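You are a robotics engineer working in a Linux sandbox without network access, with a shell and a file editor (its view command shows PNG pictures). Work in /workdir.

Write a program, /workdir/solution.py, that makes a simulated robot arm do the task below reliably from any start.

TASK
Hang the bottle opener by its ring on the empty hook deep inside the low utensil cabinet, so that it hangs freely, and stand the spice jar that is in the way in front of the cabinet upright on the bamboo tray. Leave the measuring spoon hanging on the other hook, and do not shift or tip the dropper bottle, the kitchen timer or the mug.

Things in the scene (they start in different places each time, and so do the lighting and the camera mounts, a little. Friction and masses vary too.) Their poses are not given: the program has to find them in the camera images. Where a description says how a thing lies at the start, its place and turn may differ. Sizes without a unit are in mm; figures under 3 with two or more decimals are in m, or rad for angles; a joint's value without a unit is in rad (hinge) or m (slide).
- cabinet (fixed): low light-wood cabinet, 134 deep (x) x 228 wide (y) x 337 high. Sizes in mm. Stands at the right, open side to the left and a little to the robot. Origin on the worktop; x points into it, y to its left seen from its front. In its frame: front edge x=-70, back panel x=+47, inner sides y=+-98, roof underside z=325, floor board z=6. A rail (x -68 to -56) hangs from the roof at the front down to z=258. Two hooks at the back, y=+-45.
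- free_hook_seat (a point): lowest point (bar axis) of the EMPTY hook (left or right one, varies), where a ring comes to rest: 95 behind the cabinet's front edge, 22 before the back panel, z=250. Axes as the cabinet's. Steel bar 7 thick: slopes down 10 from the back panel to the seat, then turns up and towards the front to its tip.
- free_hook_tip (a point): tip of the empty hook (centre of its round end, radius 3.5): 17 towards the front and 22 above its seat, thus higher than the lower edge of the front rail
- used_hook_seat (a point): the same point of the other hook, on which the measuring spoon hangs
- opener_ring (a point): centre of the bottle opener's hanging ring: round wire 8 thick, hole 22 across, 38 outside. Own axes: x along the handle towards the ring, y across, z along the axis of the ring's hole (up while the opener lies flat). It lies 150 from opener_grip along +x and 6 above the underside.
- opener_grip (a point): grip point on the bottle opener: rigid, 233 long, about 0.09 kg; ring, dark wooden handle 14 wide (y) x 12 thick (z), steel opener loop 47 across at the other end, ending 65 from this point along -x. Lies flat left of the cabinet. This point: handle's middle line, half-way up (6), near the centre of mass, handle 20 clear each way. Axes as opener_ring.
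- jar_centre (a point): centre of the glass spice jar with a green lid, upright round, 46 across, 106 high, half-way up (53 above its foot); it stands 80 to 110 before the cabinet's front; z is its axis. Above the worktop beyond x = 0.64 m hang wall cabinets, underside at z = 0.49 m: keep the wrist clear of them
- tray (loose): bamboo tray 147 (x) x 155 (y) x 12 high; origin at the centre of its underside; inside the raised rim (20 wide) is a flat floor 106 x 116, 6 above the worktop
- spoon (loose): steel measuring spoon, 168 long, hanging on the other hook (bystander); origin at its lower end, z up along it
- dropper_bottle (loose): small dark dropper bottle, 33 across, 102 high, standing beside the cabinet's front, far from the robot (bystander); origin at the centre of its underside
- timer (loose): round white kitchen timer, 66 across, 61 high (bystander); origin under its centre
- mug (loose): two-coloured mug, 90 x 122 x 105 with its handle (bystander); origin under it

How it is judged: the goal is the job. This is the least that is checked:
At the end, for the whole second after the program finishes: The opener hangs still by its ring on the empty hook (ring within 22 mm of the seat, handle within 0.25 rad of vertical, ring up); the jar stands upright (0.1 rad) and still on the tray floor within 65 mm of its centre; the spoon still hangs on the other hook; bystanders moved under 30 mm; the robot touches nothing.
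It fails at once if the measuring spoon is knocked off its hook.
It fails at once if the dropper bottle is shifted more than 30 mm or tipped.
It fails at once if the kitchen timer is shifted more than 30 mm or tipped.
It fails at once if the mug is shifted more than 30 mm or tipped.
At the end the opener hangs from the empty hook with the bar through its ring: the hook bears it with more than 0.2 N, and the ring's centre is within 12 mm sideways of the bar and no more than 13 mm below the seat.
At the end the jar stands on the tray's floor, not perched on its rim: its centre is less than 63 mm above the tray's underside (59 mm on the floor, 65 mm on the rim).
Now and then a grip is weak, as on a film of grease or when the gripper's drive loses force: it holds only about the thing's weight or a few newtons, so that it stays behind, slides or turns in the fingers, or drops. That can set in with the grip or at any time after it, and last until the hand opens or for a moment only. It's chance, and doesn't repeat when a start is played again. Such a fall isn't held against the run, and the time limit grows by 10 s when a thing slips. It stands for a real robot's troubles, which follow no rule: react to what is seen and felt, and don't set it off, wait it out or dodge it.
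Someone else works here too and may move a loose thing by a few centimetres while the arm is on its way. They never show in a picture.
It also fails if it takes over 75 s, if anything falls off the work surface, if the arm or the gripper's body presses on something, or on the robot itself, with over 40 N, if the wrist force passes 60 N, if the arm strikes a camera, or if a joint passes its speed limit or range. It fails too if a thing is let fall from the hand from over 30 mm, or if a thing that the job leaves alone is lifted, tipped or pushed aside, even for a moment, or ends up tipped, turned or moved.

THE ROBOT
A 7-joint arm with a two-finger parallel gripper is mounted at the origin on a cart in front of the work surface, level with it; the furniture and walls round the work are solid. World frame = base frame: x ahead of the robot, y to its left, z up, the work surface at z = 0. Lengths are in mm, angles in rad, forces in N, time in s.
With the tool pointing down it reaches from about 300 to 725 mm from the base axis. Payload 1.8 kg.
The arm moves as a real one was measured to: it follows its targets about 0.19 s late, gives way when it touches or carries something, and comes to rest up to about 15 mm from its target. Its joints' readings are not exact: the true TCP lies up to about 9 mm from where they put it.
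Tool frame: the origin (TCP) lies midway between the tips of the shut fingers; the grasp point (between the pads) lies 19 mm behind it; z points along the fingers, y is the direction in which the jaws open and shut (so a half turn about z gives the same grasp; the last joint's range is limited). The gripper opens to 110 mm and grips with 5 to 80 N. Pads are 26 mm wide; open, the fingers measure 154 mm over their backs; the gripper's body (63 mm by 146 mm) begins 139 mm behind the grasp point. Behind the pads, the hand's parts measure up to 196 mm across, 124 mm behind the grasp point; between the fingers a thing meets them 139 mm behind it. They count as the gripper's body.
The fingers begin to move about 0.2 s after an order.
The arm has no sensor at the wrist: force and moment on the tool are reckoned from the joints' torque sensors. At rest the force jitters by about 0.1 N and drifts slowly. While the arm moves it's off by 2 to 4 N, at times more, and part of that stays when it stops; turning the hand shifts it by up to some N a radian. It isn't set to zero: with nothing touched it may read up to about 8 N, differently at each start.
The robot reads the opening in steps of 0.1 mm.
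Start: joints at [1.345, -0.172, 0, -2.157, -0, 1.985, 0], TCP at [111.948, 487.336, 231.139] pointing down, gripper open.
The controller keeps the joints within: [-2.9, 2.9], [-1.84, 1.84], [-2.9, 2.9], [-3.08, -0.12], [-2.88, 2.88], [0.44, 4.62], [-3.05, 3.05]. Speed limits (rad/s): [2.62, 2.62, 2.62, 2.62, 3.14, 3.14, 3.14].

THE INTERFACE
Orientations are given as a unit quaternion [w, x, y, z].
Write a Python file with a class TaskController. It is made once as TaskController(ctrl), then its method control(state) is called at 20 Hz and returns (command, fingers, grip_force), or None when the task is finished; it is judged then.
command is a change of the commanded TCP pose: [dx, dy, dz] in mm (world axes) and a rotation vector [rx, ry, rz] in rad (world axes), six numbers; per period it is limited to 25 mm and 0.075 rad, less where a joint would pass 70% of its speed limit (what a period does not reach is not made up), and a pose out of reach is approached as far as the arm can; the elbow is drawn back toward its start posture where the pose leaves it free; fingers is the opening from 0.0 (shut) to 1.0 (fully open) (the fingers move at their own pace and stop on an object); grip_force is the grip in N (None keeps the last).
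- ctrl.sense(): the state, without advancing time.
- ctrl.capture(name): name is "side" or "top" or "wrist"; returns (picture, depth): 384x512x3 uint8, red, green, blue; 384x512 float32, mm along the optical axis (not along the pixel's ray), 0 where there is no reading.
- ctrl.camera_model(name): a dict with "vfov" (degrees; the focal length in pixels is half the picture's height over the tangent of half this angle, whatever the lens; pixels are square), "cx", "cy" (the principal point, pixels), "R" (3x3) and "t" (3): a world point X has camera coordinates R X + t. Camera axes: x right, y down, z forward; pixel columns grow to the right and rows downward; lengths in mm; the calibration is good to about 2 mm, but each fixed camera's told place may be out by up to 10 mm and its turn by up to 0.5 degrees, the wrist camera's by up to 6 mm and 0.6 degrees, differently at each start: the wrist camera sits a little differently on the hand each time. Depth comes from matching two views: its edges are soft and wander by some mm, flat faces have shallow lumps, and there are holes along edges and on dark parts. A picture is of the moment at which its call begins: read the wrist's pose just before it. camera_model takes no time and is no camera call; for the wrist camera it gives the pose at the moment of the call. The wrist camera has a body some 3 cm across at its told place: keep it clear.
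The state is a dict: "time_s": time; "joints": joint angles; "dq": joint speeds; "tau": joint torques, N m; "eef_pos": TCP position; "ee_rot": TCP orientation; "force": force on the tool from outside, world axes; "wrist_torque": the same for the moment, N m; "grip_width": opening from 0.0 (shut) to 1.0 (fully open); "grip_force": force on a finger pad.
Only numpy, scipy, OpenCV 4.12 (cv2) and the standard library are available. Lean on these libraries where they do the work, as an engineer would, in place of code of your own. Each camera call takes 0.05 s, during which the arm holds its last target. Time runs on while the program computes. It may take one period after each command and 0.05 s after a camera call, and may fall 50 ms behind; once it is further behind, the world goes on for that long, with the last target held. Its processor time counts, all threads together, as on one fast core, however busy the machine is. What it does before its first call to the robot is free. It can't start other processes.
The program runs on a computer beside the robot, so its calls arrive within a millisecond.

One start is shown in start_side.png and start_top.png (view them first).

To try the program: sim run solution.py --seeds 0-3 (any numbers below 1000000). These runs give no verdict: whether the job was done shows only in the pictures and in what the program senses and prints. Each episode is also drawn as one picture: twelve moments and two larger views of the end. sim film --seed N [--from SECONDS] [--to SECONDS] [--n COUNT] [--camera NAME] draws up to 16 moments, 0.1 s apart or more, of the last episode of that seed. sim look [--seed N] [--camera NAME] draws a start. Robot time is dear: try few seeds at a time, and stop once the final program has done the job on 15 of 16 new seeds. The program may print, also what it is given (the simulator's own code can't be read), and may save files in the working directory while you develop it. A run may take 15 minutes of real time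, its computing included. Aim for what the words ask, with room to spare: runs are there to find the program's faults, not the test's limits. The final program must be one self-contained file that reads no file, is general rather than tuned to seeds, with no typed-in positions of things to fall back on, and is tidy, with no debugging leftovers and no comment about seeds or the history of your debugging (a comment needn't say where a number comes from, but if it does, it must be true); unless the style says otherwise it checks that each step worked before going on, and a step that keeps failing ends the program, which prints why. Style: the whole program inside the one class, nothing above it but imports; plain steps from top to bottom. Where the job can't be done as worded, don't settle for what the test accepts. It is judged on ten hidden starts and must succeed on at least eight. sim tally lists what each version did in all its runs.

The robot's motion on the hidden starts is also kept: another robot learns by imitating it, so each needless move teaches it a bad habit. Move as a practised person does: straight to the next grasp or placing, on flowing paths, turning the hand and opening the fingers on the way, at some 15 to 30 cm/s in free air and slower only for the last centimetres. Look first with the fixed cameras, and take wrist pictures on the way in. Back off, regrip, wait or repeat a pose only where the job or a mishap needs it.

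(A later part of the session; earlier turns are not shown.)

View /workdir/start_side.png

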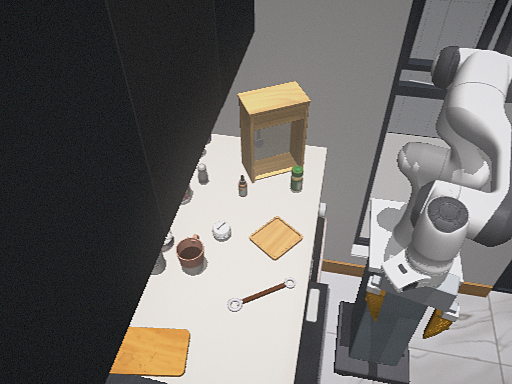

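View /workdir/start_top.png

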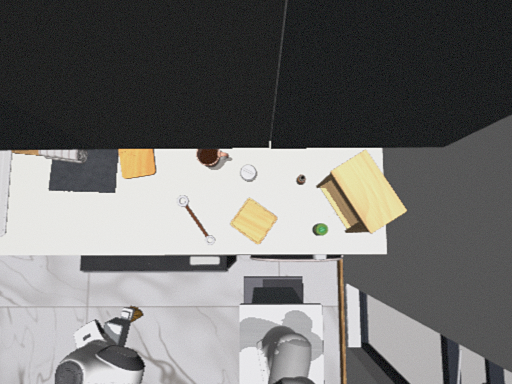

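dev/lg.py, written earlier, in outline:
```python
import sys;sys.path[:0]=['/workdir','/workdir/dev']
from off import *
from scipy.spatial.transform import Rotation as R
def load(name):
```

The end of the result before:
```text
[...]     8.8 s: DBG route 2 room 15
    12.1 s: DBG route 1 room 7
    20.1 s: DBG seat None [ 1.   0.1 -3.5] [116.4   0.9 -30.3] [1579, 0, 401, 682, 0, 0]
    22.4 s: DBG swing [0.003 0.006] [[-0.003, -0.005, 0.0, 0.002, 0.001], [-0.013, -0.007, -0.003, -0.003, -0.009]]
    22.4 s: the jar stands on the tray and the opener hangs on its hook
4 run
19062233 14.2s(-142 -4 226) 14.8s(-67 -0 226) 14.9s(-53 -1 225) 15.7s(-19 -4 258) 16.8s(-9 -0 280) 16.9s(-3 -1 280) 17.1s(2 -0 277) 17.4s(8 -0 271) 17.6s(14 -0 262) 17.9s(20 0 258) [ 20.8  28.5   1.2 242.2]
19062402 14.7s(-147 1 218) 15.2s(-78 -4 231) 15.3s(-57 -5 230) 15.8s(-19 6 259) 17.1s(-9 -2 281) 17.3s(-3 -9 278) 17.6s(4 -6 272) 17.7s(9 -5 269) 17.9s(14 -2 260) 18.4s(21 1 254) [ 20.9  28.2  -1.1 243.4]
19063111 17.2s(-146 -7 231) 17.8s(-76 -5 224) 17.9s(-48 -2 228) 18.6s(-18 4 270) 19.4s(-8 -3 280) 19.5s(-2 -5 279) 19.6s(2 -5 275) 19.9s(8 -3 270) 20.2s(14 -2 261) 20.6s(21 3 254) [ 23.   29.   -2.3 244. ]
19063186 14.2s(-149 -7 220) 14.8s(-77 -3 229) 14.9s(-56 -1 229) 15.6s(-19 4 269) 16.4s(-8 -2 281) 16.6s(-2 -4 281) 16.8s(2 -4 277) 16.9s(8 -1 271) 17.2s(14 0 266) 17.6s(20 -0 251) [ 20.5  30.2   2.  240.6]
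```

```bash
cd /workdir && python3 dev/lg.py s 19062402 15.6 21.5 1 | cut -c1-170
```

View /workdir/pics/film_51_8.png

```text
15.60 [ 519.4 -167.6  143.7] e [-1.5 -1.1  0.9] tr [3. 3. 2.] F [ 2.6  8.9 -4. ] q7 2.13 w 11.2 g 40 [-27.7  -2.7 240.4]
15.65 [ 521.8 -169.   146.4] e [ 0.  -0.4 -0.9] tr [3. 3. 2.] F [ 1.8  9.2 -4.4] q7 2.12 w 11.2 g 40 [-25.7  -0.9 243.3]
15.75 [ 526.7 -170.9  153.3] e [ 3.5  1.7 -3.8] tr [3. 3. 2.] F [ 2.9  8.8 -2.9] q7 2.11 w 11.2 g 40 [-22.7   3.3 250.5]
15.80 [ 529.  -171.8  157.5] e [ 4.9  2.7 -4.7] tr [3. 3. 2.] F [ 2.7  9.8 -2.3] q7 2.10 w 11.2 g 40 [-21.2   5.  254.8]
15.85 [ 530.7 -172.8  161.6] e [ 5.9  3.7 -5.4] tr [2. 3. 3.] F [ 3.7  8.6 -2.7] q7 2.09 w 11.2 g 40 [-19.9   6.2 259.1]
15.90 [ 532.  -174.   165.7] e [ 6.4  4.3 -5.8] tr [1. 2. 4.] F [ 3.7  9.5 -3.5] q7 2.09 w 11.2 g 40 [-18.6   6.9 263.3]
15.95 [ 532.7 -175.5  169.8] e [ 6.6  4.4 -5.5] tr [0. 2. 4.] F [ 3.5  9.8 -3.3] q7 2.08 w 11.2 g 40 [-17.2   6.9 267.7]
16.05 [ 533.  -179.2  177.2] e [ 6.   2.9 -3.4] tr [-1.  1.  5.] F [ 2.7  9.  -3.4] q7 2.07 w 11.2 g 40 [-14.8   5.9 275.4]
16.10 [ 533.  -180.7  180. ] e [ 5.8  2.1 -2.1] tr [-2.  1.  5.] F [ 2.5  8.2 -3. ] q7 2.06 w 11.2 g 40 [-13.8   5.3 278.4]
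16.15 [ 533.  -181.6  182. ] e [ 5.7  1.5 -0.9] tr [-2.  1.  5.] F [ 2.3  7.9 -3.3] q7 2.06 w 11.2 g 40 [-13.2   5.  280.5]
16.20 [ 533.  -182.   183.2] e [ 5.6  1.2 -0. ] tr [-3.  0.  5.] F [ 1.9  7.9 -3.4] q7 2.06 w 11.2 g 40 [-12.9   4.8 281.7]
16.25 [ 533.  -182.1  183.5] e [5.6 1.2 0.3] tr [-4.  0.  5.] F [ 1.9  7.7 -2.8] q7 2.06 w 11.2 g 40 [-13.    4.8 282.1]
16.35 [ 532.1 -181.9  183.2] e [4.7 1.5 0. ] tr [-5. -0.  5.] F [ 2.   8.7 -3.4] q7 2.06 w 11.2 g 40 [-13.8   4.4 281.8]
16.40 [ 531.4 -181.8  182.9] e [ 4.1  1.6 -0.3] tr [-6. -0.  5.] F [ 2.   8.6 -2.9] q7 2.06 w 11.2 g 40 [-14.2   4.1 281.5]
16.45 [ 530.9 -181.8  182.6] e [ 3.6  1.7 -0.6] tr [-6. -1.  5.] F [ 1.9  8.7 -2.5] q7 2.06 w 11.2 g 40 [-14.6   3.8 281.2]
16.50 [ 530.5 -181.8  182.3] e [ 3.2  1.7 -0.9] tr [-7. -1.  5.] F [ 2.1  9.2 -2.8] q7 2.06 w 11.2 g 40 [-14.7   3.6 281. ]
16.55 [ 530.3 -182.1  182.3] e [ 3.   1.5 -0.9] tr [-7. -1.  6.] F [ 2.5  9.4 -2.6] q7 2.06 w 11.2 g 40 [-14.6   3.3 281. ]
16.65 [ 529.9 -183.   182.4] e [ 2.5  0.7 -0.8] tr [-8. -1.  6.] F [ 3.3  9.7 -2.5] q7 2.06 w 11.2 g 40 [-14.5   2.3 281.4]
16.70 [ 529.6 -183.4  182.5] e [ 2.2  0.3 -0.8] tr [-8. -1.  6.] F [ 3.5  9.2 -2.2] q7 2.06 w 11.2 g 40 [-14.2   1.9 281.4]
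16.75 [ 529.4 -183.8  182.5] e [ 2.  -0.1 -0.8] tr [-8. -1.  6.] F [ 3.   9.7 -2.5] q7 2.06 w 11.2 g 40 [-14.    1.5 281.5]
16.80 [ 529.3 -184.   182.5] e [ 1.9 -0.3 -0.8] tr [-9. -1.  6.] F [ 2.8  9.9 -2.4] q7 2.06 w 11.2 g 40 [-13.8   1.3 281.5]
16.85 [ 529.1 -184.4  182.5] e [ 1.6 -0.5 -0.8] tr [-9. -1.  6.] F [ 2.9  9.5 -2.5] q7 2.06 w 11.2 g 40 [-13.6   1.  281.4]
16.95 [ 528.5 -186.2  182.5] e [ 0.6 -1.5 -0.3] tr [-9. -1.  6.] F [ 3.   9.5 -3.1] q7 2.06 w 11.2 g 40 [-12.   -0.  281.3]
17.00 [ 528.  -187.6  182.5] e [-0.3 -2.1  0.2] tr [-9. -1.  6.] F [ 2.3  8.9 -2.4] q7 2.05 w 11.2 g 40 [-10.9  -1.1 281.3]
17.05 [ 527.5 -189.1  182.5] e [-1.3 -2.5  0.9] tr [-9. -0.  6.] F [ 3.1  9.9 -2.8] q7 2.05 w 11.2 g 40 [ -9.7  -2.2 281.3]
17.10 [ 526.9 -190.8  182.5] e [-2.6 -2.9  1.7] tr [-8. -0.  6.] F [ 3.2 10.8 -2.7] q7 2.05 w 11.2 g 40 [ -8.5  -3.4 281.2]
17.15 [ 526.2 -192.6  182.3] e [-4.  -3.2  2.5] tr [-8.  0.  6.] F [ 3.2 11.  -2.3] q7 2.05 w 11.2 g 40 [ -7.1  -4.9 281.1]
17.25 [ 524.5 -196.3  180.9] e [-7.3 -3.4  3.3] tr [-7.  1.  5.] F [ 3.2  9.8 -2.3] q7 2.05 w 11.2 g 40 [ -4.2  -8.1 279.8]
17.30 [ 523.9 -197.5  179.4] e [-8.7 -2.9  2.9] tr [-6.  1.  5.] F [ 3.1  9.6 -2.8] q7 2.05 w 11.2 g 40 [ -3.   -9.2 278.1]
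17.35 [ 523.5 -198.5  177.7] e [-9.9 -2.   2.3] tr [-5.  1.  5.] F [ 3.4  9.6 -2.5] q7 2.05 w 11.2 g 40 [ -2.1  -9.9 276.2]
17.40 [ 524.  -199.3  176.1] e [-10.3  -1.1   1.8] tr [-3.  2.  4.] F [ 2.8  9.8 -3.2] q7 2.05 w 11.2 g 40 [ -1.   -9.6 274.5]
17.45 [ 525.2 -200.5  174.8] e [-9.8 -0.6  1.6] tr [-2.  2.  4.] F [ 1.9  9.9 -2.3] q7 2.05 w 11.2 g 40 [  0.5  -8.6 273.2]
17.55 [ 528.4 -204.1  172.7] e [-8.2 -1.   1.8] tr [-1.  2.  4.] F [ 1.9 10.  -1.8] q7 2.05 w 11.2 g 40 [  4.   -6.2 271.7]
17.60 [ 529.9 -206.1  171.7] e [-7.3 -1.6  2. ] tr [-0.  2.  4.] F [ 1.3  9.6 -2.6] q7 2.06 w 11.2 g 40 [  6.   -5.6 270.8]
17.65 [ 531.  -207.8  170.3] e [-6.9 -1.8  1.9] tr [1. 2. 3.] F [ 1.2  9.1 -2.1] q7 2.07 w 11.2 g 40 [  7.7  -5.2 269.6]
17.70 [ 532.3 -209.5  169. ] e [-6.3 -2.   2. ] tr [1. 2. 3.] F [ 1.3  9.9 -2.8] q7 2.08 w 11.2 g 40 [  9.1  -4.8 268.6]
17.75 [ 533.6 -210.9  167.5] e [-5.6 -2.   2. ] tr [2. 3. 3.] F [ 1.7  9.3 -3.2] q7 2.10 w 11.2 g 40 [ 10.2  -4.3 267.4]
17.85 [ 536.  -213.1  163.4] e [-4.6 -1.2  1. ] tr [2. 3. 3.] F [ 2.8  8.4 -2. ] q7 2.13 w 11.2 g 40 [ 13.1  -3.2 263.8]
17.90 [ 537.  -214.1  161.1] e [-4.3 -0.7  0.2] tr [3. 3. 3.] F [ 3.1  9.  -1.9] q7 2.15 w 11.2 g 40 [ 13.8  -2.8 261.7]
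17.95 [ 537.9 -214.9  158.8] e [-4.1 -0.  -0.6] tr [3. 3. 3.] F [ 2.5  9.4 -2.3] q7 2.16 w 11.2 g 40 [ 14.4  -2.4 259.6]
18.00 [ 539.2 -215.9  157.2] e [-3.4  0.4 -0.8] tr [4. 3. 3.] F [ 2.3  9.4 -2.1] q7 2.17 w 11.2 g 40 [ 15.2  -1.7 258.2]
18.05 [ 541.  -217.2  155.9] e [-2.4  0.6 -0.8] tr [4. 3. 3.] F [ 2.6 10.4 -2.8] q7 2.19 w 11.2 g 40 [ 16.2  -0.8 257.3]
18.15 [ 544.5 -219.8  152.9] e [-0.2  1.3 -1.2] tr [4. 3. 3.] F [ 2.1  9.5 -2.2] q7 2.24 w 11.2 g 40 [ 17.7   0.8 256.1]
18.20 [ 545.8 -221.4  151.3] e [ 0.4  1.5 -1.7] tr [4. 3. 3.] F [ 2.9  9.9 -2.2] q7 2.26 w 11.2 g 40 [ 18.5   1.3 254.9]
18.25 [ 546.4 -222.9  149.4] e [ 0.3  1.8 -2.5] tr [4. 2. 4.] F [ 3.6  9.  -3.2] q7 2.28 w 11.2 g 40 [ 19.1   1.2 253.4]
18.30 [ 547.4 -225.5  148.8] e [ 0.4  1.2 -2.2] tr [4. 2. 4.] F [ 3.7 10.1 -3.4] q7 2.30 w 11.2 g 40 [ 20.    1.1 253.5]
18.35 [ 548.5 -228.7  148.7] e [ 0.7 -0.1 -1.3] tr [4. 2. 4.] F [ 2.9 10.2 -3.3] q7 2.33 w 11.2 g 40 [ 21.1   0.9 254.2]
18.45 [ 551.  -234.1  147.7] e [ 1.7 -1.6 -0.6] tr [4. 2. 4.] F [ 3.4  8.8 -2.5] q7 2.39 w 11.2 g 40 [ 22.9   0.6 254.9]
18.50 [ 552.2 -235.8  146.2] e [ 2.  -1.4 -1.3] tr [3. 3. 4.] F [ 3.   8.8 -2.2] q7 2.41 w 11.2 g 40 [ 23.3   1.  253.8]
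18.55 [ 552.9 -236.9  144.1] e [ 1.9 -0.7 -2.7] tr [3. 3. 4.] F [ 2.7  9.2 -2.8] q7 2.43 w 11.2 g 40 [ 23.4   1.1 252. ]
18.60 [ 554.1 -238.6  143.1] e [ 2.3 -0.5 -2.9] tr [3. 3. 4.] F [ 3.1  9.4 -3.2] q7 2.45 w 11.2 g 40 [ 23.8   1.5 251.5]
18.65 [ 555.1 -241.1  143. ] e [ 2.5 -1.2 -2.3] tr [3. 3. 5.] F [ 2.3  8.4 -3.7] q7 2.48 w 11.2 g 40 [ 24.5   1.5 251.9]
18.75 [ 556.7 -246.5  143.2] e [ 2.3 -2.8 -0.7] tr [3. 3. 5.] F [ 2.1  9.5 -3.3] q7 2.52 w 11.2 g 40 [ 26.    0.5 253.5]
18.80 [ 557.3 -248.4  142.6] e [ 2.  -2.9 -0.7] tr [2. 3. 5.] F [ 1.3  9.1 -3.5] q7 2.54 w 11.2 g 40 [ 26.2   0.1 253.3]
18.85 [ 557.7 -249.6  141.4] e [ 1.4 -2.2 -1.4] tr [2. 3. 5.] F [ 1.2 10.2 -3.3] q7 2.56 w 11.2 g 40 [ 26.1  -0.  252.2]
18.90 [ 558.8 -251.   141. ] e [ 1.4 -1.7 -1.2] tr [2. 4. 5.] F [ 2.1  9.5 -3.1] q7 2.58 w 11.2 g 40 [ 26.    0.3 252.2]
18.95 [ 559.9 -252.8  141.4] e [ 1.6 -1.7 -0.4] tr [2. 4. 5.] F [ 2.2  8.8 -3.3] q7 2.60 w 11.2 g 40 [ 26.    0.5 252.9]
19.05 [ 561.9 -256.9  142. ] e [ 1.5 -2.1  1.1] tr [2. 4. 5.] F [ 2.2  8.5 -4.4] q7 2.64 w 11.2 g 40 [ 26.5  -0.  254.4]
19.10 [ 562.6 -258.5  141.3] e [ 1.1 -1.8  0.9] tr [2. 4. 5.] F [ 1.6  7.7 -3.4] q7 2.66 w 11.2 g 40 [ 26.3  -0.2 253.9]
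19.15 [ 563.2 -259.4  139.8] e [ 0.6 -0.9 -0.3] tr [2. 4. 5.] F [ 1.7  8.1 -4.1] q7 2.68 w 11.2 g 40 [ 26.   -0.1 252.4]
19.20 [ 564.3 -260.5  139.1] e [ 0.6 -0.2 -0.5] tr [2. 4. 5.] F [ 2.1  9.  -4.1] q7 2.70 w 11.2 g 40 [ 25.8   0.2 251.9]
19.25 [ 565.6 -262.   139.2] e [ 0.8  0.1 -0.1] tr [2. 4. 5.] F [ 1.6  9.3 -4.7] q7 2.71 w 11.2 g 40 [ 25.7   0.6 252.1]
19.30 [ 566.6 -263.7  139.4] e [0.8 0.2 0.4] tr [1. 4. 5.] F [ 2.6  8.5 -3.8] q7 2.73 w 11.2 g 40 [ 25.7   0.6 252.3]
19.35 [ 567.3 -265.2  139. ] e [0.5 0.2 0.3] tr [1. 4. 5.] F [ 2.7  8.4 -3.2] q7 2.74 w 11.2 g 40 [ 25.7   0.4 252. ]
19.40 [ 567.6 -266.3  138. ] e [ 0.   0.3 -0.6] tr [1. 4. 5.] F [ 2.8  7.9 -3.4] q7 2.76 w 11.2 g 40 [ 25.6   0.1 250.9]
19.45 [ 567.7 -266.9  136.6] e [-0.5  0.6 -1.9] tr [1. 4. 5.] F [ 2.5  8.3 -3.7] q7 2.77 w 11.2 g 40 [ 25.5  -0.2 249.5]
19.50 [ 567.9 -267.2  135.4] e [-0.8  0.9 -2.9] tr [2. 4. 6.] F [ 2.4  8.9 -4. ] q7 2.77 w 11.2 g 40 [ 25.3  -0.2 248.4]
19.55 [ 568.1 -267.4  134.8] e [-0.9  1.1 -3.4] tr [2. 4. 6.] F [ 3.3  7.8 -4.3] q7 2.78 w 11.2 g 40 [ 25.1  -0.2 247.8]
19.60 [ 568.4 -267.3  134.8] e [-0.7  1.3 -3.4] tr [2. 3. 7.] F [ 3.2  8.7 -3.9] q7 2.78 w 11.2 g 40 [ 24.7   0.1 247.7]
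19.65 [ 568.8 -267.   135.1] e [-0.4  1.5 -2.9] tr [2. 3. 7.] F [ 2.4  8.8 -3.6] q7 2.79 w 11.2 g 40 [ 24.3   0.4 248. ]
19.70 [ 569.2 -266.6  135.4] e [-0.   1.9 -2.2] tr [2. 3. 8.] F [ 1.9  8.7 -4. ] q7 2.79 w 11.2 g 40 [ 23.8   0.8 248.4]
19.75 [ 569.5 -266.2  135.5] e [ 0.3  2.3 -1.6] tr [2. 3. 8.] F [ 2.   8.3 -3.8] q7 2.79 w 11.2 g 40 [ 23.5   1.2 248.5]
19.80 [ 569.7 -265.9  135.3] e [ 0.5  2.6 -1. ] tr [2. 2. 8.] F [ 2.4  8.3 -4. ] q7 2.79 w 11.2 g 40 [ 23.2   1.4 248.2]
19.85 [ 569.7 -266.   134.8] e [ 0.5  2.5 -0.4] tr [2. 2. 8.] F [ 2.2  8.2 -3.9] q7 2.80 w 11.2 g 40 [ 23.2   1.2 247.7]
19.90 [ 569.5 -266.4  134.1] e [0.2 2.1 0.2] tr [2. 2. 8.] F [ 1.7  8.2 -2.9] q7 2.80 w 11.2 g 40 [ 23.3   0.8 247. ]
19.95 [ 569.1 -267.   133.2] e [-0.2  1.5  1. ] tr [2. 1. 8.] F [ 2.2  7.9 -3.2] q7 2.80 w 11.2 g 40 [ 23.5   0.2 246.2]
20.00 [ 568.7 -267.7  132.2] e [-0.6  0.8  1.7] tr [2. 1. 8.] F [ 2.5  7.8 -3.6] q7 2.81 w 11.2 g 40 [ 23.8  -0.4 245.1]
20.05 [ 568.3 -268.4  131.2] e [-1.   0.1  2.3] tr [2. 1. 7.] F [ 1.9  7.4 -3.5] q7 2.81 w 11.2 g 40 [ 24.   -1.  244.1]
20.10 [ 568.  -269.   130.6] e [-1.2 -0.5  3.5] tr [2. 1. 7.] F [ 2.6  6.9 -1.5] q7 2.81 w 11.2 g 40 [ 24.2  -1.5 243.5]
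20.15 [ 568.3 -269.5  130.5] e [-1. -1.  5.] tr [2. 1. 6.] F [ 2.7  6.9 -1.5] q7 2.82 w 11.2 g 40 [ 24.3  -1.5 243.4]
20.20 [ 568.7 -269.7  130.5] e [-0.6 -1.2  6.2] tr [2. 2. 5.] F [ 2.8  6.8 -0.7] q7 2.82 w 11.2 g 40 [ 24.4  -1.2 243.4]
20.25 [ 569.2 -269.8  130.4] e [-0.1 -1.3  7.2] tr [2. 2. 4.] F [ 3.4  6.6 -0.8] q7 2.82 w 11.2 g 40 [ 24.5  -1.  243.3]
20.30 [ 569.7 -269.8  130.3] e [ 0.4 -1.3  7.9] tr [2. 2. 2.] F [ 3.2  6.4 -0.3] q7 2.82 w 11.2 g 40 [ 24.6  -0.6 243.2]
20.35 [ 570.1 -269.9  130.3] e [ 0.8 -1.4  8.4] tr [2. 2. 1.] F [2.4 6.2 0. ] q7 2.82 w 11.2 g 40 [ 24.8  -0.4 243.1]
20.40 [ 570.3 -270.   130.3] e [ 1.  -1.5  8.6] tr [ 2.  2. -0.] F [2.5 5.5 0. ] q7 2.82 w 11.2 g 40 [ 24.9  -0.3 243.1]
20.45 [ 570.4 -270.1  130.3] e [ 1.1 -1.6  8.7] tr [ 2.  3. -2.] F [ 2.4  5.7 -0. ] q7 2.82 w 11.2 g 40 [ 25.1  -0.3 243.1]
20.55 [ 570.4 -270.1  130.2] e [ 0.  0. -0.] tr [ 2.  3. -2.] F [2.2 5.5 0.4] q7 2.82 w 11.2 g 40 [ 27.5  -0.9 242.9]
20.60 [ 570.4 -270.1  130.2] e [ 0.   0.1 -0. ] tr [ 2.  3. -2.] F [2.1 5.7 0.6] q7 2.82 w 11.2 g 40 [ 27.4  -0.8 242.8]
20.65 [ 570.4 -270.1  130.3] e [0.1 0.  0. ] tr [ 2.  3. -2.] F [ 1.7  6.1 -0.2] q7 2.82 w 11.2 g 40 [ 27.5  -0.8 242.9]
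20.70 [ 570.6 -270.5  130.6] e [ 0.3 -0.3  0.4] tr [ 2.  3. -2.] F [ 2.7  6.7 -3.7] q7 2.82 w 11.2 g 40 [ 27.8  -0.8 243.3]
20.75 [ 570.5 -270.9  130.8] e [ 0.2 -0.8  0.5] tr [ 2.  3. -2.] F [ 2.5  6.6 -4. ] q7 2.82 w 11.2 g 40 [ 28.1  -1.1 243.4]
20.80 [ 570.5 -271.1  130.8] e [ 0.1 -1.   0.5] tr [ 2.  3. -2.] F [ 2.1  7.1 -3.6] q7 2.82 w 12.2 g 7 [ 28.3  -1.3 243.4]
20.85 [ 570.4 -271.1  130.8] e [ 0.1 -1.   0.5] tr [ 2.  3. -2.] F [ 1.9  7.1 -3.5] q7 2.82 w 12.8 g 5 [ 28.3  -1.3 243.4]
20.90 [ 570.5 -271.   130.8] e [ 0.2 -0.9  0.6] tr [ 2.  3. -2.] F [ 2.2  7.3 -3.7] q7 2.82 w 13.4 g 3 [ 28.2  -1.1 243.4]
20.95 [ 570.6 -270.9  130.8] e [ 0.2 -0.7  0.5] tr [ 2.  3. -2.] F [ 2.   7.3 -3.6] q7 2.82 w 13.8 g 1 [ 28.1  -1.  243.4]
21.00 [ 570.7 -270.6  130.9] e [ 0.4 -0.5  0.6] tr [ 2.  3. -2.] F [ 1.9  7.  -3.1] q7 2.82 w 14.3 g 0 [ 27.9  -0.8 243.5]
21.05 [ 570.9 -270.4  130.9] e [ 0.5 -0.3  0.7] tr [ 2.  3. -2.] F [ 1.7  7.  -3.4] q7 2.82 w 14.7 g 0 [ 27.7  -0.5 243.6]
21.10 [ 571.  -270.2  131. ] e [ 0.6 -0.   0.8] tr [ 2.  3. -2.] F [ 1.6  7.  -3.2] q7 2.82 w 15.2 g 0 [ 27.6  -0.3 243.6]
21.15 [ 571.1 -270.1  131.1] e [0.7 0.1 0.8] tr [ 2.  3. -2.] F [ 1.6  6.6 -3.3] q7 2.82 w 15.7 g 0 [ 27.5  -0.2 243.7]
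21.20 [ 571.1 -270.   131.2] e [0.8 0.1 0.9] tr [ 2.  3. -2.] F [ 1.7  6.6 -3.5] q7 2.82 w 16.3 g 0 [ 27.4  -0.1 243.8]
21.25 [ 571.1 -270.1  131.3] e [0.8 0.1 1. ] tr [ 2.  3. -2.] F [ 1.8  6.4 -3.6] q7 2.82 w 16.8 g 0 [ 27.4  -0.1 243.9]
21.30 [ 571.1 -270.2  131.3] e [ 0.8 -0.   1.1] tr [ 2.  3. -2.] F [ 1.9  6.5 -3.6] q7 2.82 w 17.2 g 0 [ 27.5  -0.1 244. ]
21.35 [ 571.1 -270.3  131.4] e [ 0.7 -0.1  1.2] tr [ 2.  3. -2.] F [ 2.1  6.5 -3.9] q7 2.82 w 17.7 g 0 [ 27.5  -0.2 244. ]
21.40 [ 571.1 -270.3  131.5] e [ 0.7 -0.2  1.3] tr [ 2.  3. -2.] F [ 2.   6.5 -3.7] q7 2.82 w 18.2 g 0 [ 27.6  -0.2 244.1]
21.45 [ 571.1 -270.4  131.5] e [ 0.7 -0.2  1.3] tr [ 2.  3. -2.] F [ 2.1  6.7 -3.9] q7 2.82 w 24.0 g 0 [ 27.6  -0.2 244.1]
21.50 [ 571.1 -270.3  131.5] e [ 0.8 -0.2  1.3] tr [ 2.  3. -2.] F [ 2.1  6.8 -3.9] q7 2.82 w 26.6 g 0 [ 27.5  -0.1 244.1]
```

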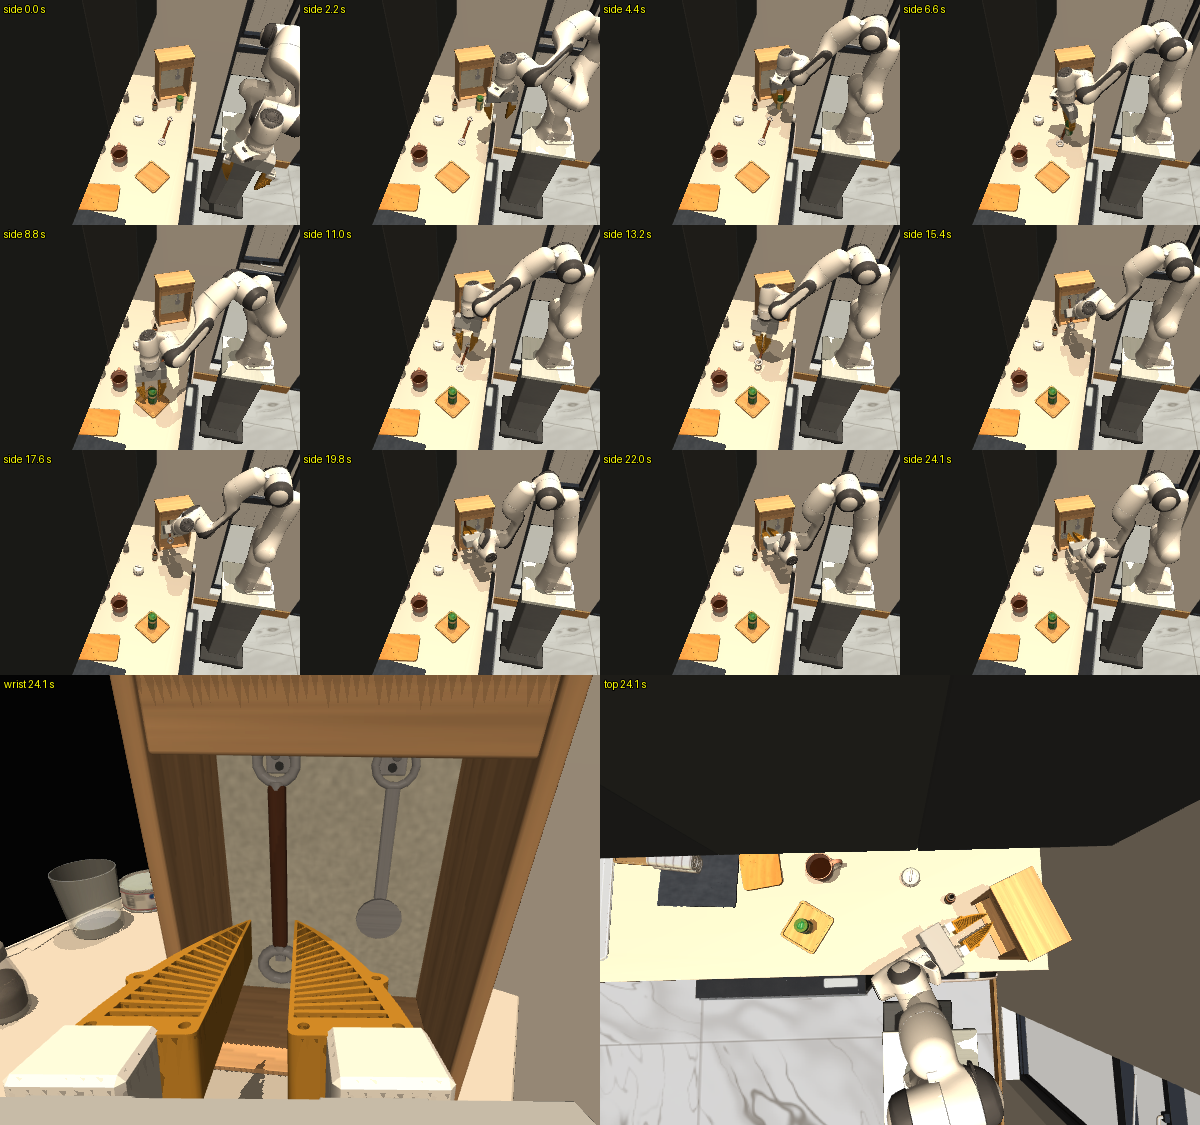

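```bash
cd /workdir && cat > dev/p17.py <<'E'
import sys;sys.path.insert(0,'dev')
from lg import *
for n in sys.argv[1:]:
    S,P=load(n);c=TaskController(Fake({'st':S[0][0]}));o=[]
    for st,r,ref,trim,k in S:
        if k['held'] is not None and k['held'].centre[0]>60 and st['grip_force']>1:
            c.cabinet=k['cabinet'];T=c.cabinet.turn.inv()
            o.append(np.r_[st['time_s'],c.in_cabinet(st['eef_pos']+R.from_quat(st['ee_rot'],scalar_first=True).apply(k['held'].centre))-[0,k['hook_y'],0],T.apply(trim[:3]),100*T.apply(trim[3:]),T.apply(st['eef_pos']-c.tool_of(ref)[0]),st['dq']*100])
    o=np.array(o);i=np.argmax(o[:,1]>-30);print(n)
    for r in o[i:i+44:3]:print('%.2f'%r[0],*[r[a:b].round(0).astype(int) for a,b in((1,4),(4,7),(7,10),(10,13),(13,20))])
E
python3 dev/p17.py 19062233 19062402 19063111 19063186
```

```text
19062233
15.30 [-29   1 229] [-3  2  2] [1 0 0] [2 1 0] [  1   2   2   0 -37   0  33]
15.50 [-22  -1 244] [-3  1  2] [1 0 0] [ 3 -1  1] [ 13  13   4  10 -44 -40  48]
15.65 [-20  -4 258] [-4  2  2] [1 0 0] [ 0 -5  0] [ 17  26   0  24 -55 -50  55]
15.85 [-17  -2 271] [-3  3  2] [ 1 -1  0] [-4 -2 -3] [  6  23   0  18 -20 -19  21]
16.05 [-14  -1 276] [-1  3  4] [ 2 -2 -1] [-3  0 -4] [  2   7   0   6  -7 -10   8]
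16.20 [-14   0 278] [0 3 6] [ 2 -2 -1] [-2  1 -3] [ 2  1  0  2 -1 -1  2]
16.40 [-15   0 281] [1 3 7] [ 1 -3 -1] [-2  0 -1] [ 2  0 -1  1 -2 -3  2]
16.55 [-14   0 281] [2 3 7] [ 1 -3 -1] [-1  0 -1] [ 0  2 -2  0 -2  0  1]
16.75 [ -9   0 280] [1 3 7] [ 1 -3 -1] [2 0 0] [ 0  3 -4  0 -2  0  0]
16.95 [ -3  -1 280] [1 3 7] [ 2 -3 -1] [ 2 -1  3] [ 0  3 -5  0 -3  0  0]
17.10 [  1  -1 278] [0 3 5] [ 2 -2  0] [ 1 -1  4] [-2  2 -4 -5 -6 10  3]
17.30 [  7   0 272] [-1  3  4] [ 2 -1  0] [1 0 3] [-3  3 -3 -7 -7  8  6]
17.45 [ 11  -1 269] [-1  4  3] [ 2 -1  0] [ 2 -1  2] [  0   6  -2  -4 -12   5  11]
17.65 [ 14   0 262] [-1  4  3] [ 2 -1  1] [ 0 -1  1] [  0   8  -2  -3 -10   3  10]
17.85 [ 19   0 259] [-1  4  2] [2 0 1] [1 0 1] [  0  13  -1  -2 -20   0  18]
19062402
15.60 [-28  -3 240] [-2  4  2] [1 0 1] [ 0 -2  1] [ -5   0  -2  11   0   0 -15]
15.80 [-21   5 255] [-2  4  2] [1 0 1] [ 0  6 -5] [ -3 -11   0   5   0   0 -15]
15.95 [-17   7 268] [-1  1  4] [ 1 -1  1] [-1  8 -6] [ -4 -14   0   0   0  -4 -14]
16.15 [-13   5 280] [-1 -2  5] [ 0 -1  1] [ 1  6 -1] [-1 -5  0  0  0 -3 -4]
16.35 [-14   4 282] [-2 -5  5] [-1 -1  0] [1 5 0] [ 0  0  3 -2  0 -4  0]
16.50 [-15   4 281] [-2 -6  6] [-1 -1  0] [ 0  4 -1] [-2  0  2 -1  0 -1  0]
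16.70 [-14   2 281] [-2 -8  6] [-1 -1  0] [ 1  2 -1] [-3  0  2  0  1 -2  0]
16.85 [-14   1 281] [-3 -8  6] [-1 -1 -1] [ 1  1 -1] [-3  0  1  0  0  0 -1]
17.05 [-10  -2 281] [-3 -8  6] [-1  0 -1] [ 2 -2  1] [-6  0  0  0  0  0 -3]
17.25 [ -4  -8 280] [-4 -6  5] [-1  0  0] [ 0 -8  3] [-8  4  0  0  0  3  0]
17.40 [ -1 -10 275] [-3 -2  4] [-1  0  0] [ -3 -10   2] [ -8  10   0   3 -11  10   0]
17.60 [  6  -6 271] [-2  1  4] [0 0 1] [-2 -7  2] [ -6  15   0   7 -21   3  16]
17.75 [ 10  -4 267] [-2  3  3] [1 0 1] [-1 -6  2] [ -2  16   0   3 -34   0  33]
17.95 [ 14  -2 260] [-1  4  3] [1 0 1] [-2 -4 -1] [ -1  16   0   3 -26   0  26]
18.15 [ 18   1 256] [-1  5  3] [1 0 1] [-1  0 -1] [ -1  16   0   0 -51  -2  46]
19063111
18.15 [-29  -4 231] [-4  4  1] [ 2 -1 -1] [ 2 -4 -1] [  9  -2 -17   2  -5   1  -8]
18.35 [-25   0 244] [-4  5  2] [ 2 -2 -1] [-2  0 -5] [ 11 -14 -11   1   0   0 -12]
18.55 [-20   4 265] [-3  4  4] [ 2 -2 -1] [-3  4 -4] [  9 -17 -16   0   0   0 -15]
18.70 [-16   4 277] [-2  2  5] [ 1 -3 -1] [-2  5 -1] [  8  -7 -10   0   0  -5  -6]
18.90 [-16   3 281] [-1  0  5] [ 1 -3 -2] [-2  3  0] [12  0 -9  0  0 -5  0]
19.05 [-17   3 281] [ 0 -1  5] [ 0 -3 -2] [-3  3  0] [  9   0 -11   0   0   0   0]
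19.25 [-12  -1 281] [ 0 -2  5] [ 0 -3 -2] [0 0 1] [  4   0 -11  -1   0   0  -1]
19.45 [ -5  -4 280] [0 0 4] [ 0 -3 -2] [ 2 -4  2] [  6   5 -13   0  -8   0   0]
19.60 [  0  -5 277] [-1  2  3] [ 1 -3 -1] [ 2 -6  2] [  4   6 -11   0  -9   7   0]
19.80 [  7  -3 272] [-1  4  2] [ 1 -3 -1] [ 1 -5  1] [  4   6 -11   0 -10   6   2]
19.95 [ 11  -3 269] [-2  6  2] [ 2 -3 -1] [ 2 -5  2] [  7   9 -10   0 -19   0  18]
20.15 [ 14  -2 263] [-2  7  1] [ 2 -2 -1] [ 0 -4  1] [  8  12  -8   0 -16   0  17]
20.35 [ 17  -1 258] [-2  8  1] [ 2 -2 -1] [-1 -2 -1] [ 10  13 -11   0 -26   0  23]
20.50 [ 19   1 254] [-1  8  2] [ 3 -3 -2] [-1  1 -2] [ 10  13 -10   0 -34  -2  27]
20.70 [ 22   3 254] [-1  7  2] [ 3 -3 -2] [ 0  3 -2] [ 15  18 -10   0 -31 -19  31]
19063186
15.15 [-29  -2 234] [-2  3  2] [1 0 1] [ 2 -2 -1] [-4 -2 -6  1 -6  0 -9]
15.35 [-25   3 247] [-2  3  3] [ 1 -1  1] [-2  3 -7] [  0 -18  -3   2   0  -1 -17]
15.50 [-21   5 263] [-1  1  5] [ 1 -1  1] [-4  6 -5] [  0 -18  -1   1   0 -15 -15]
15.70 [-17   3 278] [ 1 -1  6] [ 0 -1  1] [-3  4 -2] [ 0 -6  0  0  0 -3 -6]
15.85 [-16   2 280] [ 2 -2  7] [ 0 -2  1] [-3  3 -1] [ 0  0  0  0  0 -3  0]
16.05 [-16   1 281] [ 3 -3  7] [ 0 -2  1] [-1  2 -1] [ 0  0  0  0 -1 -1  0]
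16.25 [-14   1 281] [ 3 -4  7] [-1 -2  1] [-1  2  0] [-1  0 -1 -1 -4  0  0]
16.40 [-11  -1 281] [ 3 -4  7] [-1 -2  1] [0 0 1] [-3  1 -4 -1 -6  0  0]
16.60 [ -2  -4 281] [ 3 -3  6] [-1 -2  1] [ 3 -4  4] [-4  5 -5  0 -7  1  0]
16.75 [  3  -4 277] [ 1 -1  4] [ 0 -1  1] [ 3 -4  3] [-4  7 -5  0 -9 13  0]
16.95 [  9  -1 271] [1 0 4] [ 0 -1  1] [ 2 -3  2] [-4  6 -3  0 -9  5  1]
17.15 [ 13   0 267] [0 1 3] [ 1 -1  1] [ 2 -2  3] [ -1  11  -1  -1 -20   2  21]
17.30 [ 15   0 263] [-1  2  2] [ 1 -1  1] [ 1 -1  2] [  0  12  -1  -1 -22   0  22]
17.50 [ 18   1 256] [-1  2  2] [1 0 1] [ 0  0 -1] [  0  14   0   0 -19   0  24]
17.65 [ 20   0 251] [0 2 2] [ 1 -1  1] [-1  0 -3] [  1  17   0   0 -28 -17  34]
```

```bash
cd /workdir && python3 dev/lg.py s 19063186 18.4 20.5 1 | cut -c1-170;  python3 dev/lg.py s 19062233 18.9 20.7 1 | cut -c1-170
```

```text
18.40 [ 526.7 -216.8  141. ] e [-2.3 -0.4 -1.3] tr [5. 2. 5.] F [4.5 3.9 3.5] q7 2.54 w 11.0 g 40 [ 24.3  -2.8 251.3]
18.45 [ 527.4 -218.5  139.9] e [-2.1  0.  -2. ] tr [5. 2. 5.] F [3.9 4.7 2.8] q7 2.55 w 11.0 g 40 [ 24.6  -2.4 250.4]
18.50 [ 528.  -220.5  139.5] e [-1.8  0.1 -2.1] tr [5. 2. 5.] F [4.1 4.  2.2] q7 2.56 w 11.0 g 40 [ 24.8  -2.2 250.2]
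18.55 [ 528.5 -222.9  139.7] e [-1.8 -0.2 -1.5] tr [5. 2. 5.] F [3.6 3.1 1.3] q7 2.57 w 11.0 g 40 [ 25.1  -2.2 250.6]
18.60 [ 528.9 -225.3  140. ] e [-1.8 -0.5 -0.8] tr [5. 2. 5.] F [3.7 4.1 1.4] q7 2.58 w 11.0 g 40 [ 25.4  -2.2 251.1]
18.65 [ 529.4 -227.5  140. ] e [-1.7 -0.6 -0.6] tr [5. 2. 5.] F [3.5 3.8 2.8] q7 2.59 w 11.0 g 40 [ 25.6  -2.1 251.1]
18.70 [ 529.9 -229.3  139.3] e [-1.5 -0.4 -1.1] tr [6. 2. 5.] F [3.9 2.7 2.5] q7 2.60 w 11.0 g 40 [ 25.7  -1.8 250.5]
18.75 [ 530.6 -230.7  138.2] e [-1.1  0.1 -1.9] tr [6. 2. 6.] F [4.1 3.6 2.4] q7 2.61 w 11.0 g 40 [ 25.8  -1.3 249.5]
18.80 [ 531.3 -231.9  137.1] e [-0.8  0.4 -2.8] tr [6. 2. 6.] F [4.  2.5 2.5] q7 2.62 w 11.0 g 40 [ 25.8  -0.8 248.4]
18.85 [ 531.9 -232.9  136.4] e [-0.4  0.7 -3.5] tr [6. 2. 7.] F [3.5 3.6 3.2] q7 2.62 w 11.0 g 40 [ 25.8  -0.4 247.7]
18.90 [ 532.4 -233.7  136. ] e [-0.1  0.7 -3.8] tr [6. 2. 7.] F [2.4 4.  2.8] q7 2.63 w 11.0 g 40 [ 25.8   0.  247.3]
18.95 [ 532.8 -234.3  135.9] e [ 0.2  0.6 -3.9] tr [6. 2. 8.] F [2.9 3.7 2.5] q7 2.63 w 11.0 g 40 [ 25.7   0.3 247.2]
19.00 [ 533.2 -234.5  136. ] e [ 0.6  0.7 -3.7] tr [6. 1. 9.] F [3.2 3.4 3. ] q7 2.63 w 11.0 g 40 [ 25.5   0.7 247.3]
19.05 [ 533.7 -234.4  136.2] e [ 1.1  0.8 -3.4] tr [6. 1. 9.] F [3.3 3.3 3.4] q7 2.64 w 11.0 g 40 [ 25.1   1.2 247.5]
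19.10 [ 534.1 -234.1  136.4] e [ 1.5  1.1 -2.9] tr [5. 1. 9.] F [3.6 3.5 2.8] q7 2.64 w 11.0 g 40 [ 24.7   1.6 247.7]
19.15 [ 534.4 -233.8  136.6] e [ 1.8  1.5 -2.1] tr [ 5.  1. 10.] F [3.7 3.3 2.5] q7 2.64 w 11.0 g 40 [ 24.2   1.9 247.9]
19.20 [ 534.6 -233.6  136.7] e [ 2.   1.7 -1.2] tr [ 5.  1. 10.] F [3.5 3.8 2.8] q7 2.64 w 11.0 g 40 [ 23.8   2.1 248. ]
19.25 [ 534.6 -233.5  136.7] e [ 1.9  1.7 -0.2] tr [ 5.  0. 10.] F [3.4 3.5 3.1] q7 2.64 w 11.0 g 40 [ 23.5   2.  247.9]
19.30 [ 534.4 -233.7  136.3] e [1.7 1.6 0.8] tr [ 4.  0. 10.] F [3.7 4.2 3.6] q7 2.64 w 11.0 g 40 [ 23.4   1.8 247.5]
19.35 [ 534.  -234.   135.6] e [1.4 1.3 1.7] tr [ 4.  0. 10.] F [3.4 3.9 3.7] q7 2.65 w 11.0 g 40 [ 23.3   1.4 246.9]
19.40 [ 533.5 -234.4  134.7] e [0.8 0.8 2.5] tr [ 4. -0.  9.] F [4.  2.9 3.4] q7 2.65 w 11.0 g 40 [ 23.4   0.9 246. ]
19.45 [ 532.9 -234.9  133.6] e [0.3 0.3 3.1] tr [ 4. -0.  9.] F [4.8 3.2 3.6] q7 2.65 w 11.0 g 40 [ 23.5   0.3 244.8]
19.50 [ 532.4 -235.5  132.5] e [-0.2 -0.2  3.7] tr [ 4. -0.  8.] F [4.8 2.2 3.8] q7 2.65 w 11.0 g 40 [ 23.7  -0.2 243.7]
19.55 [ 532.1 -236.   131.5] e [-0.5 -0.8  4.3] tr [4. 0. 8.] F [4.5 1.6 3.9] q7 2.66 w 11.0 g 40 [ 23.8  -0.6 242.7]
19.60 [ 531.9 -236.6  130.7] e [-0.7 -1.3  4.8] tr [4. 0. 7.] F [4.8 2.6 3.4] q7 2.66 w 11.0 g 40 [ 24.1  -0.8 241.9]
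19.65 [ 532.  -237.   130.2] e [-0.6 -1.8  5.4] tr [4. 1. 6.] F [4.4 2.8 3.3] q7 2.66 w 11.0 g 40 [ 24.3  -0.8 241.4]
19.70 [ 532.2 -237.4  130. ] e [-0.4 -2.1  5.9] tr [4. 1. 5.] F [4.7 2.6 3.4] q7 2.66 w 11.0 g 40 [ 24.5  -0.7 241.2]
19.75 [ 532.4 -237.6  129.9] e [-0.2 -2.3  6.4] tr [4. 1. 4.] F [3.9 2.1 3.3] q7 2.66 w 11.0 g 40 [ 24.6  -0.4 241.1]
19.80 [ 532.8 -237.6  129.8] e [ 0.2 -2.4  6.5] tr [4. 2. 3.] F [3.4 2.4 3.4] q7 2.66 w 11.0 g 40 [ 24.6  -0.1 241. ]
19.85 [ 533.3 -237.5  129.5] e [ 0.6 -2.2  6.3] tr [4. 2. 2.] F [2.6 2.1 4.2] q7 2.66 w 11.0 g 40 [ 24.7   0.3 240.7]
19.90 [ 533.7 -237.4  129.5] e [ 1.1 -2.1  6.3] tr [4. 2. 1.] F [3.1 2.3 4.1] q7 2.66 w 11.0 g 40 [ 24.8   0.7 240.7]
19.95 [ 534.1 -237.4  129.5] e [ 1.5 -2.1  6.2] tr [ 4.  3. -0.] F [2.7 2.4 4.4] q7 2.66 w 11.0 g 40 [ 24.9   1.  240.6]
20.00 [ 534.5 -237.4  129.4] e [ 1.8 -2.2  6.2] tr [ 4.  3. -1.] F [2.6 2.2 4.6] q7 2.66 w 11.0 g 40 [ 25.1   1.2 240.6]
20.05 [ 534.7 -237.5  129.4] e [ 2.  -2.2  6.2] tr [ 3.  3. -2.] F [2.5 2.2 5. ] q7 2.66 w 11.0 g 40 [ 25.2   1.4 240.6]
20.15 [ 534.7 -237.5  129.3] e [-0.   0.  -0.1] tr [ 3.  3. -2.] F [2.9 2.5 5.8] q7 2.66 w 11.0 g 40 [ 27.5   0.1 240. ]
20.20 [ 534.7 -237.4  129.3] e [-0.1  0.1 -0.1] tr [ 3.  3. -2.] F [3.3 2.3 6.4] q7 2.66 w 11.0 g 40 [ 27.4   0.  240. ]
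20.25 [ 534.7 -237.3  129.4] e [0.  0.2 0. ] tr [ 3.  3. -2.] F [2.6 2.4 5.8] q7 2.66 w 11.0 g 40 [ 27.4   0.  240.1]
20.30 [ 535.2 -237.5  129.5] e [0.5 0.  0.2] tr [ 3.  3. -2.] F [2.2 3.1 4.5] q7 2.66 w 11.0 g 40 [ 27.7   0.3 240.2]
20.35 [ 536.1 -237.9  129.6] e [ 1.3 -0.4  0.3] tr [ 3.  3. -2.] F [2.2 3.3 4. ] q7 2.66 w 11.0 g 40 [ 28.5   0.8 240.3]
20.40 [ 536.9 -238.5  129.8] e [ 2.2 -1.   0.4] tr [ 3.  3. -2.] F [3.3 3.1 4.1] q7 2.66 w 12.1 g 6 [ 29.3   1.2 240.4]
20.45 [ 537.6 -238.8  129.9] e [ 2.9 -1.3  0.5] tr [ 3.  3. -2.] F [3.  3.4 4.4] q7 2.66 w 12.7 g 4 [ 29.9   1.6 240.5]
20.50 [ 538.2 -238.9  130. ] e [ 3.5 -1.4  0.7] tr [ 3.  3. -2.] F [4.1 3.6 4.2] q7 2.66 w 13.3 g 2 [ 30.2   2.  240.6]
18.90 [ 604.7 -152.   138.9] e [-1.5 -1.2 -3.5] tr [5. 3. 8.] F [ 3.  -0.7 -2.3] q7 2.48 w 11.3 g 40 [ 26.6  -1.5 248.4]
18.95 [ 605.2 -153.8  138.6] e [-1.3 -1.  -3.5] tr [5. 3. 8.] F [ 2.4 -0.4 -2.2] q7 2.48 w 11.3 g 40 [ 26.5  -1.3 248.1]
19.00 [ 605.6 -155.5  138.5] e [-1.1 -0.8 -3.4] tr [5. 3. 9.] F [ 1.6 -0.6 -3.2] q7 2.49 w 11.3 g 40 [ 26.5  -1.  248.1]
19.05 [ 606.1 -157.   138.5] e [-0.8 -0.6 -3.2] tr [5. 3. 9.] F [ 1.3 -0.8 -3.2] q7 2.49 w 11.3 g 40 [ 26.5  -0.7 248.1]
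19.10 [ 606.6 -158.2  138.6] e [-0.5 -0.5 -3. ] tr [ 5.  3. 10.] F [ 1.8 -0.8 -4. ] q7 2.50 w 11.3 g 40 [ 26.5  -0.4 248.2]
19.15 [ 607.  -159.1  138.7] e [-0.2 -0.3 -2.9] tr [ 6.  3. 10.] F [ 1.1 -0.3 -3.5] q7 2.50 w 11.3 g 40 [ 26.4  -0.1 248.3]
19.20 [ 607.5 -159.7  138.9] e [ 0.1 -0.1 -2.7] tr [ 6.  3. 11.] F [ 0.8  0.2 -2.9] q7 2.50 w 11.3 g 40 [ 26.2   0.2 248.4]
19.25 [ 607.8 -159.9  139. ] e [ 0.4  0.1 -2.5] tr [ 5.  3. 11.] F [ 0.8  0.4 -2.9] q7 2.51 w 11.3 g 40 [ 25.9   0.5 248.5]
19.30 [ 608.2 -159.8  139.2] e [ 0.8  0.4 -2.2] tr [ 5.  3. 11.] F [ 1.6 -0.1 -3. ] q7 2.51 w 11.3 g 40 [ 25.4   0.8 248.7]
19.35 [ 608.5 -159.4  139.3] e [ 1.1  0.8 -1.8] tr [ 5.  3. 12.] F [ 2.3  0.1 -3.4] q7 2.51 w 11.3 g 40 [ 24.7   1.1 248.8]
19.40 [ 608.9 -158.9  139.3] e [ 1.5  1.3 -1.3] tr [ 5.  3. 12.] F [ 2.3 -0.4 -3. ] q7 2.51 w 11.3 g 40 [ 24.1   1.3 248.8]
19.45 [ 609.1 -158.5  139.1] e [ 1.7  1.7 -0.7] tr [ 5.  2. 12.] F [ 2.7 -1.  -2.6] q7 2.51 w 11.3 g 40 [ 23.4   1.5 248.5]
19.50 [ 609.1 -158.2  138.7] e [ 1.7  2.  -0. ] tr [ 4.  2. 12.] F [ 2.8 -1.6 -2.8] q7 2.51 w 11.3 g 40 [ 23.    1.5 248.1]
19.55 [ 609.  -158.2  138. ] e [1.6 2.  0.8] tr [ 4.  2. 12.] F [ 3.5 -1.7 -2.2] q7 2.51 w 11.3 g 40 [ 22.7   1.3 247.5]
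19.60 [ 608.7 -158.4  137.2] e [1.3 1.8 1.5] tr [ 4.  2. 12.] F [ 3.4 -1.6 -2. ] q7 2.51 w 11.3 g 40 [ 22.7   1.  246.7]
19.65 [ 608.4 -159.   136.4] e [1.  1.2 2.4] tr [ 4.  1. 11.] F [ 3.7 -1.3 -1.5] q7 2.52 w 11.3 g 40 [ 23.    0.7 245.8]
19.70 [ 608.  -159.7  135.4] e [0.6 0.5 3.2] tr [ 4.  1. 11.] F [ 4.  -1.3 -1.3] q7 2.52 w 11.3 g 40 [ 23.5   0.3 244.8]
19.75 [ 607.8 -160.5  134.5] e [ 0.4 -0.4  4. ] tr [ 4.  1. 10.] F [ 4.4 -1.4 -0.5] q7 2.52 w 11.3 g 40 [ 24.    0.  243.9]
19.80 [ 607.6 -161.3  133.6] e [ 0.2 -1.1  4.7] tr [ 4.  2. 10.] F [ 4.  -1.4 -0.7] q7 2.52 w 11.3 g 40 [ 24.5  -0.1 243.1]
19.85 [ 607.6 -161.9  132.9] e [ 0.2 -1.7  5.2] tr [4. 2. 9.] F [ 3.1 -1.4 -1.1] q7 2.52 w 11.3 g 40 [ 24.9  -0.1 242.3]
19.90 [ 607.8 -162.4  132.7] e [ 0.4 -2.2  6.1] tr [4. 2. 8.] F [ 2.3 -1.9  0.2] q7 2.52 w 11.3 g 40 [ 25.1  -0.  242.1]
19.95 [ 608.1 -162.7  132.8] e [ 0.7 -2.5  7. ] tr [3. 3. 7.] F [ 2.7 -2.2 -1. ] q7 2.52 w 11.3 g 40 [ 25.2   0.2 242.2]
20.00 [ 608.3 -162.6  132.8] e [ 0.9 -2.4  7.5] tr [3. 3. 5.] F [ 2.5 -2.1 -0.9] q7 2.53 w 11.3 g 40 [ 25.1   0.3 242.1]
20.05 [ 608.4 -162.4  132.8] e [ 1.  -2.2  7.7] tr [3. 3. 4.] F [ 1.9 -2.3 -1.1] q7 2.53 w 11.3 g 40 [ 24.8   0.4 242.2]
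20.10 [ 608.5 -162.2  132.8] e [ 1.1 -2.   7.8] tr [3. 4. 3.] F [ 1.8 -2.2 -1.5] q7 2.53 w 11.3 g 40 [ 24.6   0.4 242.2]
20.15 [ 608.6 -161.9  132.9] e [ 1.2 -1.7  7.9] tr [3. 4. 2.] F [ 2.1 -1.8 -1.3] q7 2.53 w 11.3 g 40 [ 24.3   0.5 242.2]
20.20 [ 608.6 -161.8  132.9] e [ 1.2 -1.6  7.9] tr [3. 4. 0.] F [ 2.1 -2.  -1. ] q7 2.53 w 11.3 g 40 [ 24.1   0.5 242.2]
20.25 [ 608.5 -161.7  132.9] e [ 1.1 -1.5  7.8] tr [ 2.  4. -1.] F [ 2.2 -2.3 -0.8] q7 2.53 w 11.3 g 40 [ 24.1   0.4 242.2]
20.30 [ 608.3 -161.7  132.8] e [ 0.9 -1.5  7.8] tr [ 2.  5. -2.] F [ 2.1 -2.4 -0.6] q7 2.53 w 11.3 g 40 [ 24.1   0.2 242.2]
20.40 [ 608.3 -161.7  132.7] e [ 0.   0.  -0.1] tr [ 2.  5. -2.] F [ 2.2 -2.4  0.2] q7 2.53 w 11.3 g 40 [ 27.4   0.1 241.7]
20.45 [ 608.4 -161.7  132.7] e [ 0.1  0.1 -0.1] tr [ 2.  5. -2.] F [ 2.2 -2.4  0.3] q7 2.53 w 11.3 g 40 [ 27.4   0.1 241.6]
20.50 [ 608.4 -161.7  132.8] e [ 0.2 -0.   0. ] tr [ 2.  5. -2.] F [ 2.2 -2.2 -0.9] q7 2.53 w 11.3 g 40 [ 27.5   0.2 241.7]
20.55 [ 608.7 -162.   133. ] e [ 0.4 -0.2  0.2] tr [ 2.  5. -2.] F [ 2.3 -2.2 -1.9] q7 2.53 w 11.3 g 40 [ 27.8   0.3 241.9]
20.60 [ 609.  -162.3  133. ] e [ 0.8 -0.6  0.2] tr [ 2.  5. -2.] F [ 2.4 -2.2 -1.8] q7 2.53 w 11.3 g 40 [ 28.3   0.5 241.9]
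20.65 [ 609.4 -162.5  133. ] e [ 1.2 -0.8  0.2] tr [ 2.  5. -2.] F [ 2.6 -2.  -2.2] q7 2.53 w 12.2 g 8 [ 28.6   0.8 241.9]
20.70 [ 609.8 -162.5  133.1] e [ 1.5 -0.8  0.3] tr [ 2.  5. -2.] F [ 2.3 -1.9 -2.3] q7 2.53 w 12.8 g 5 [ 28.7   1.  242. ]
```

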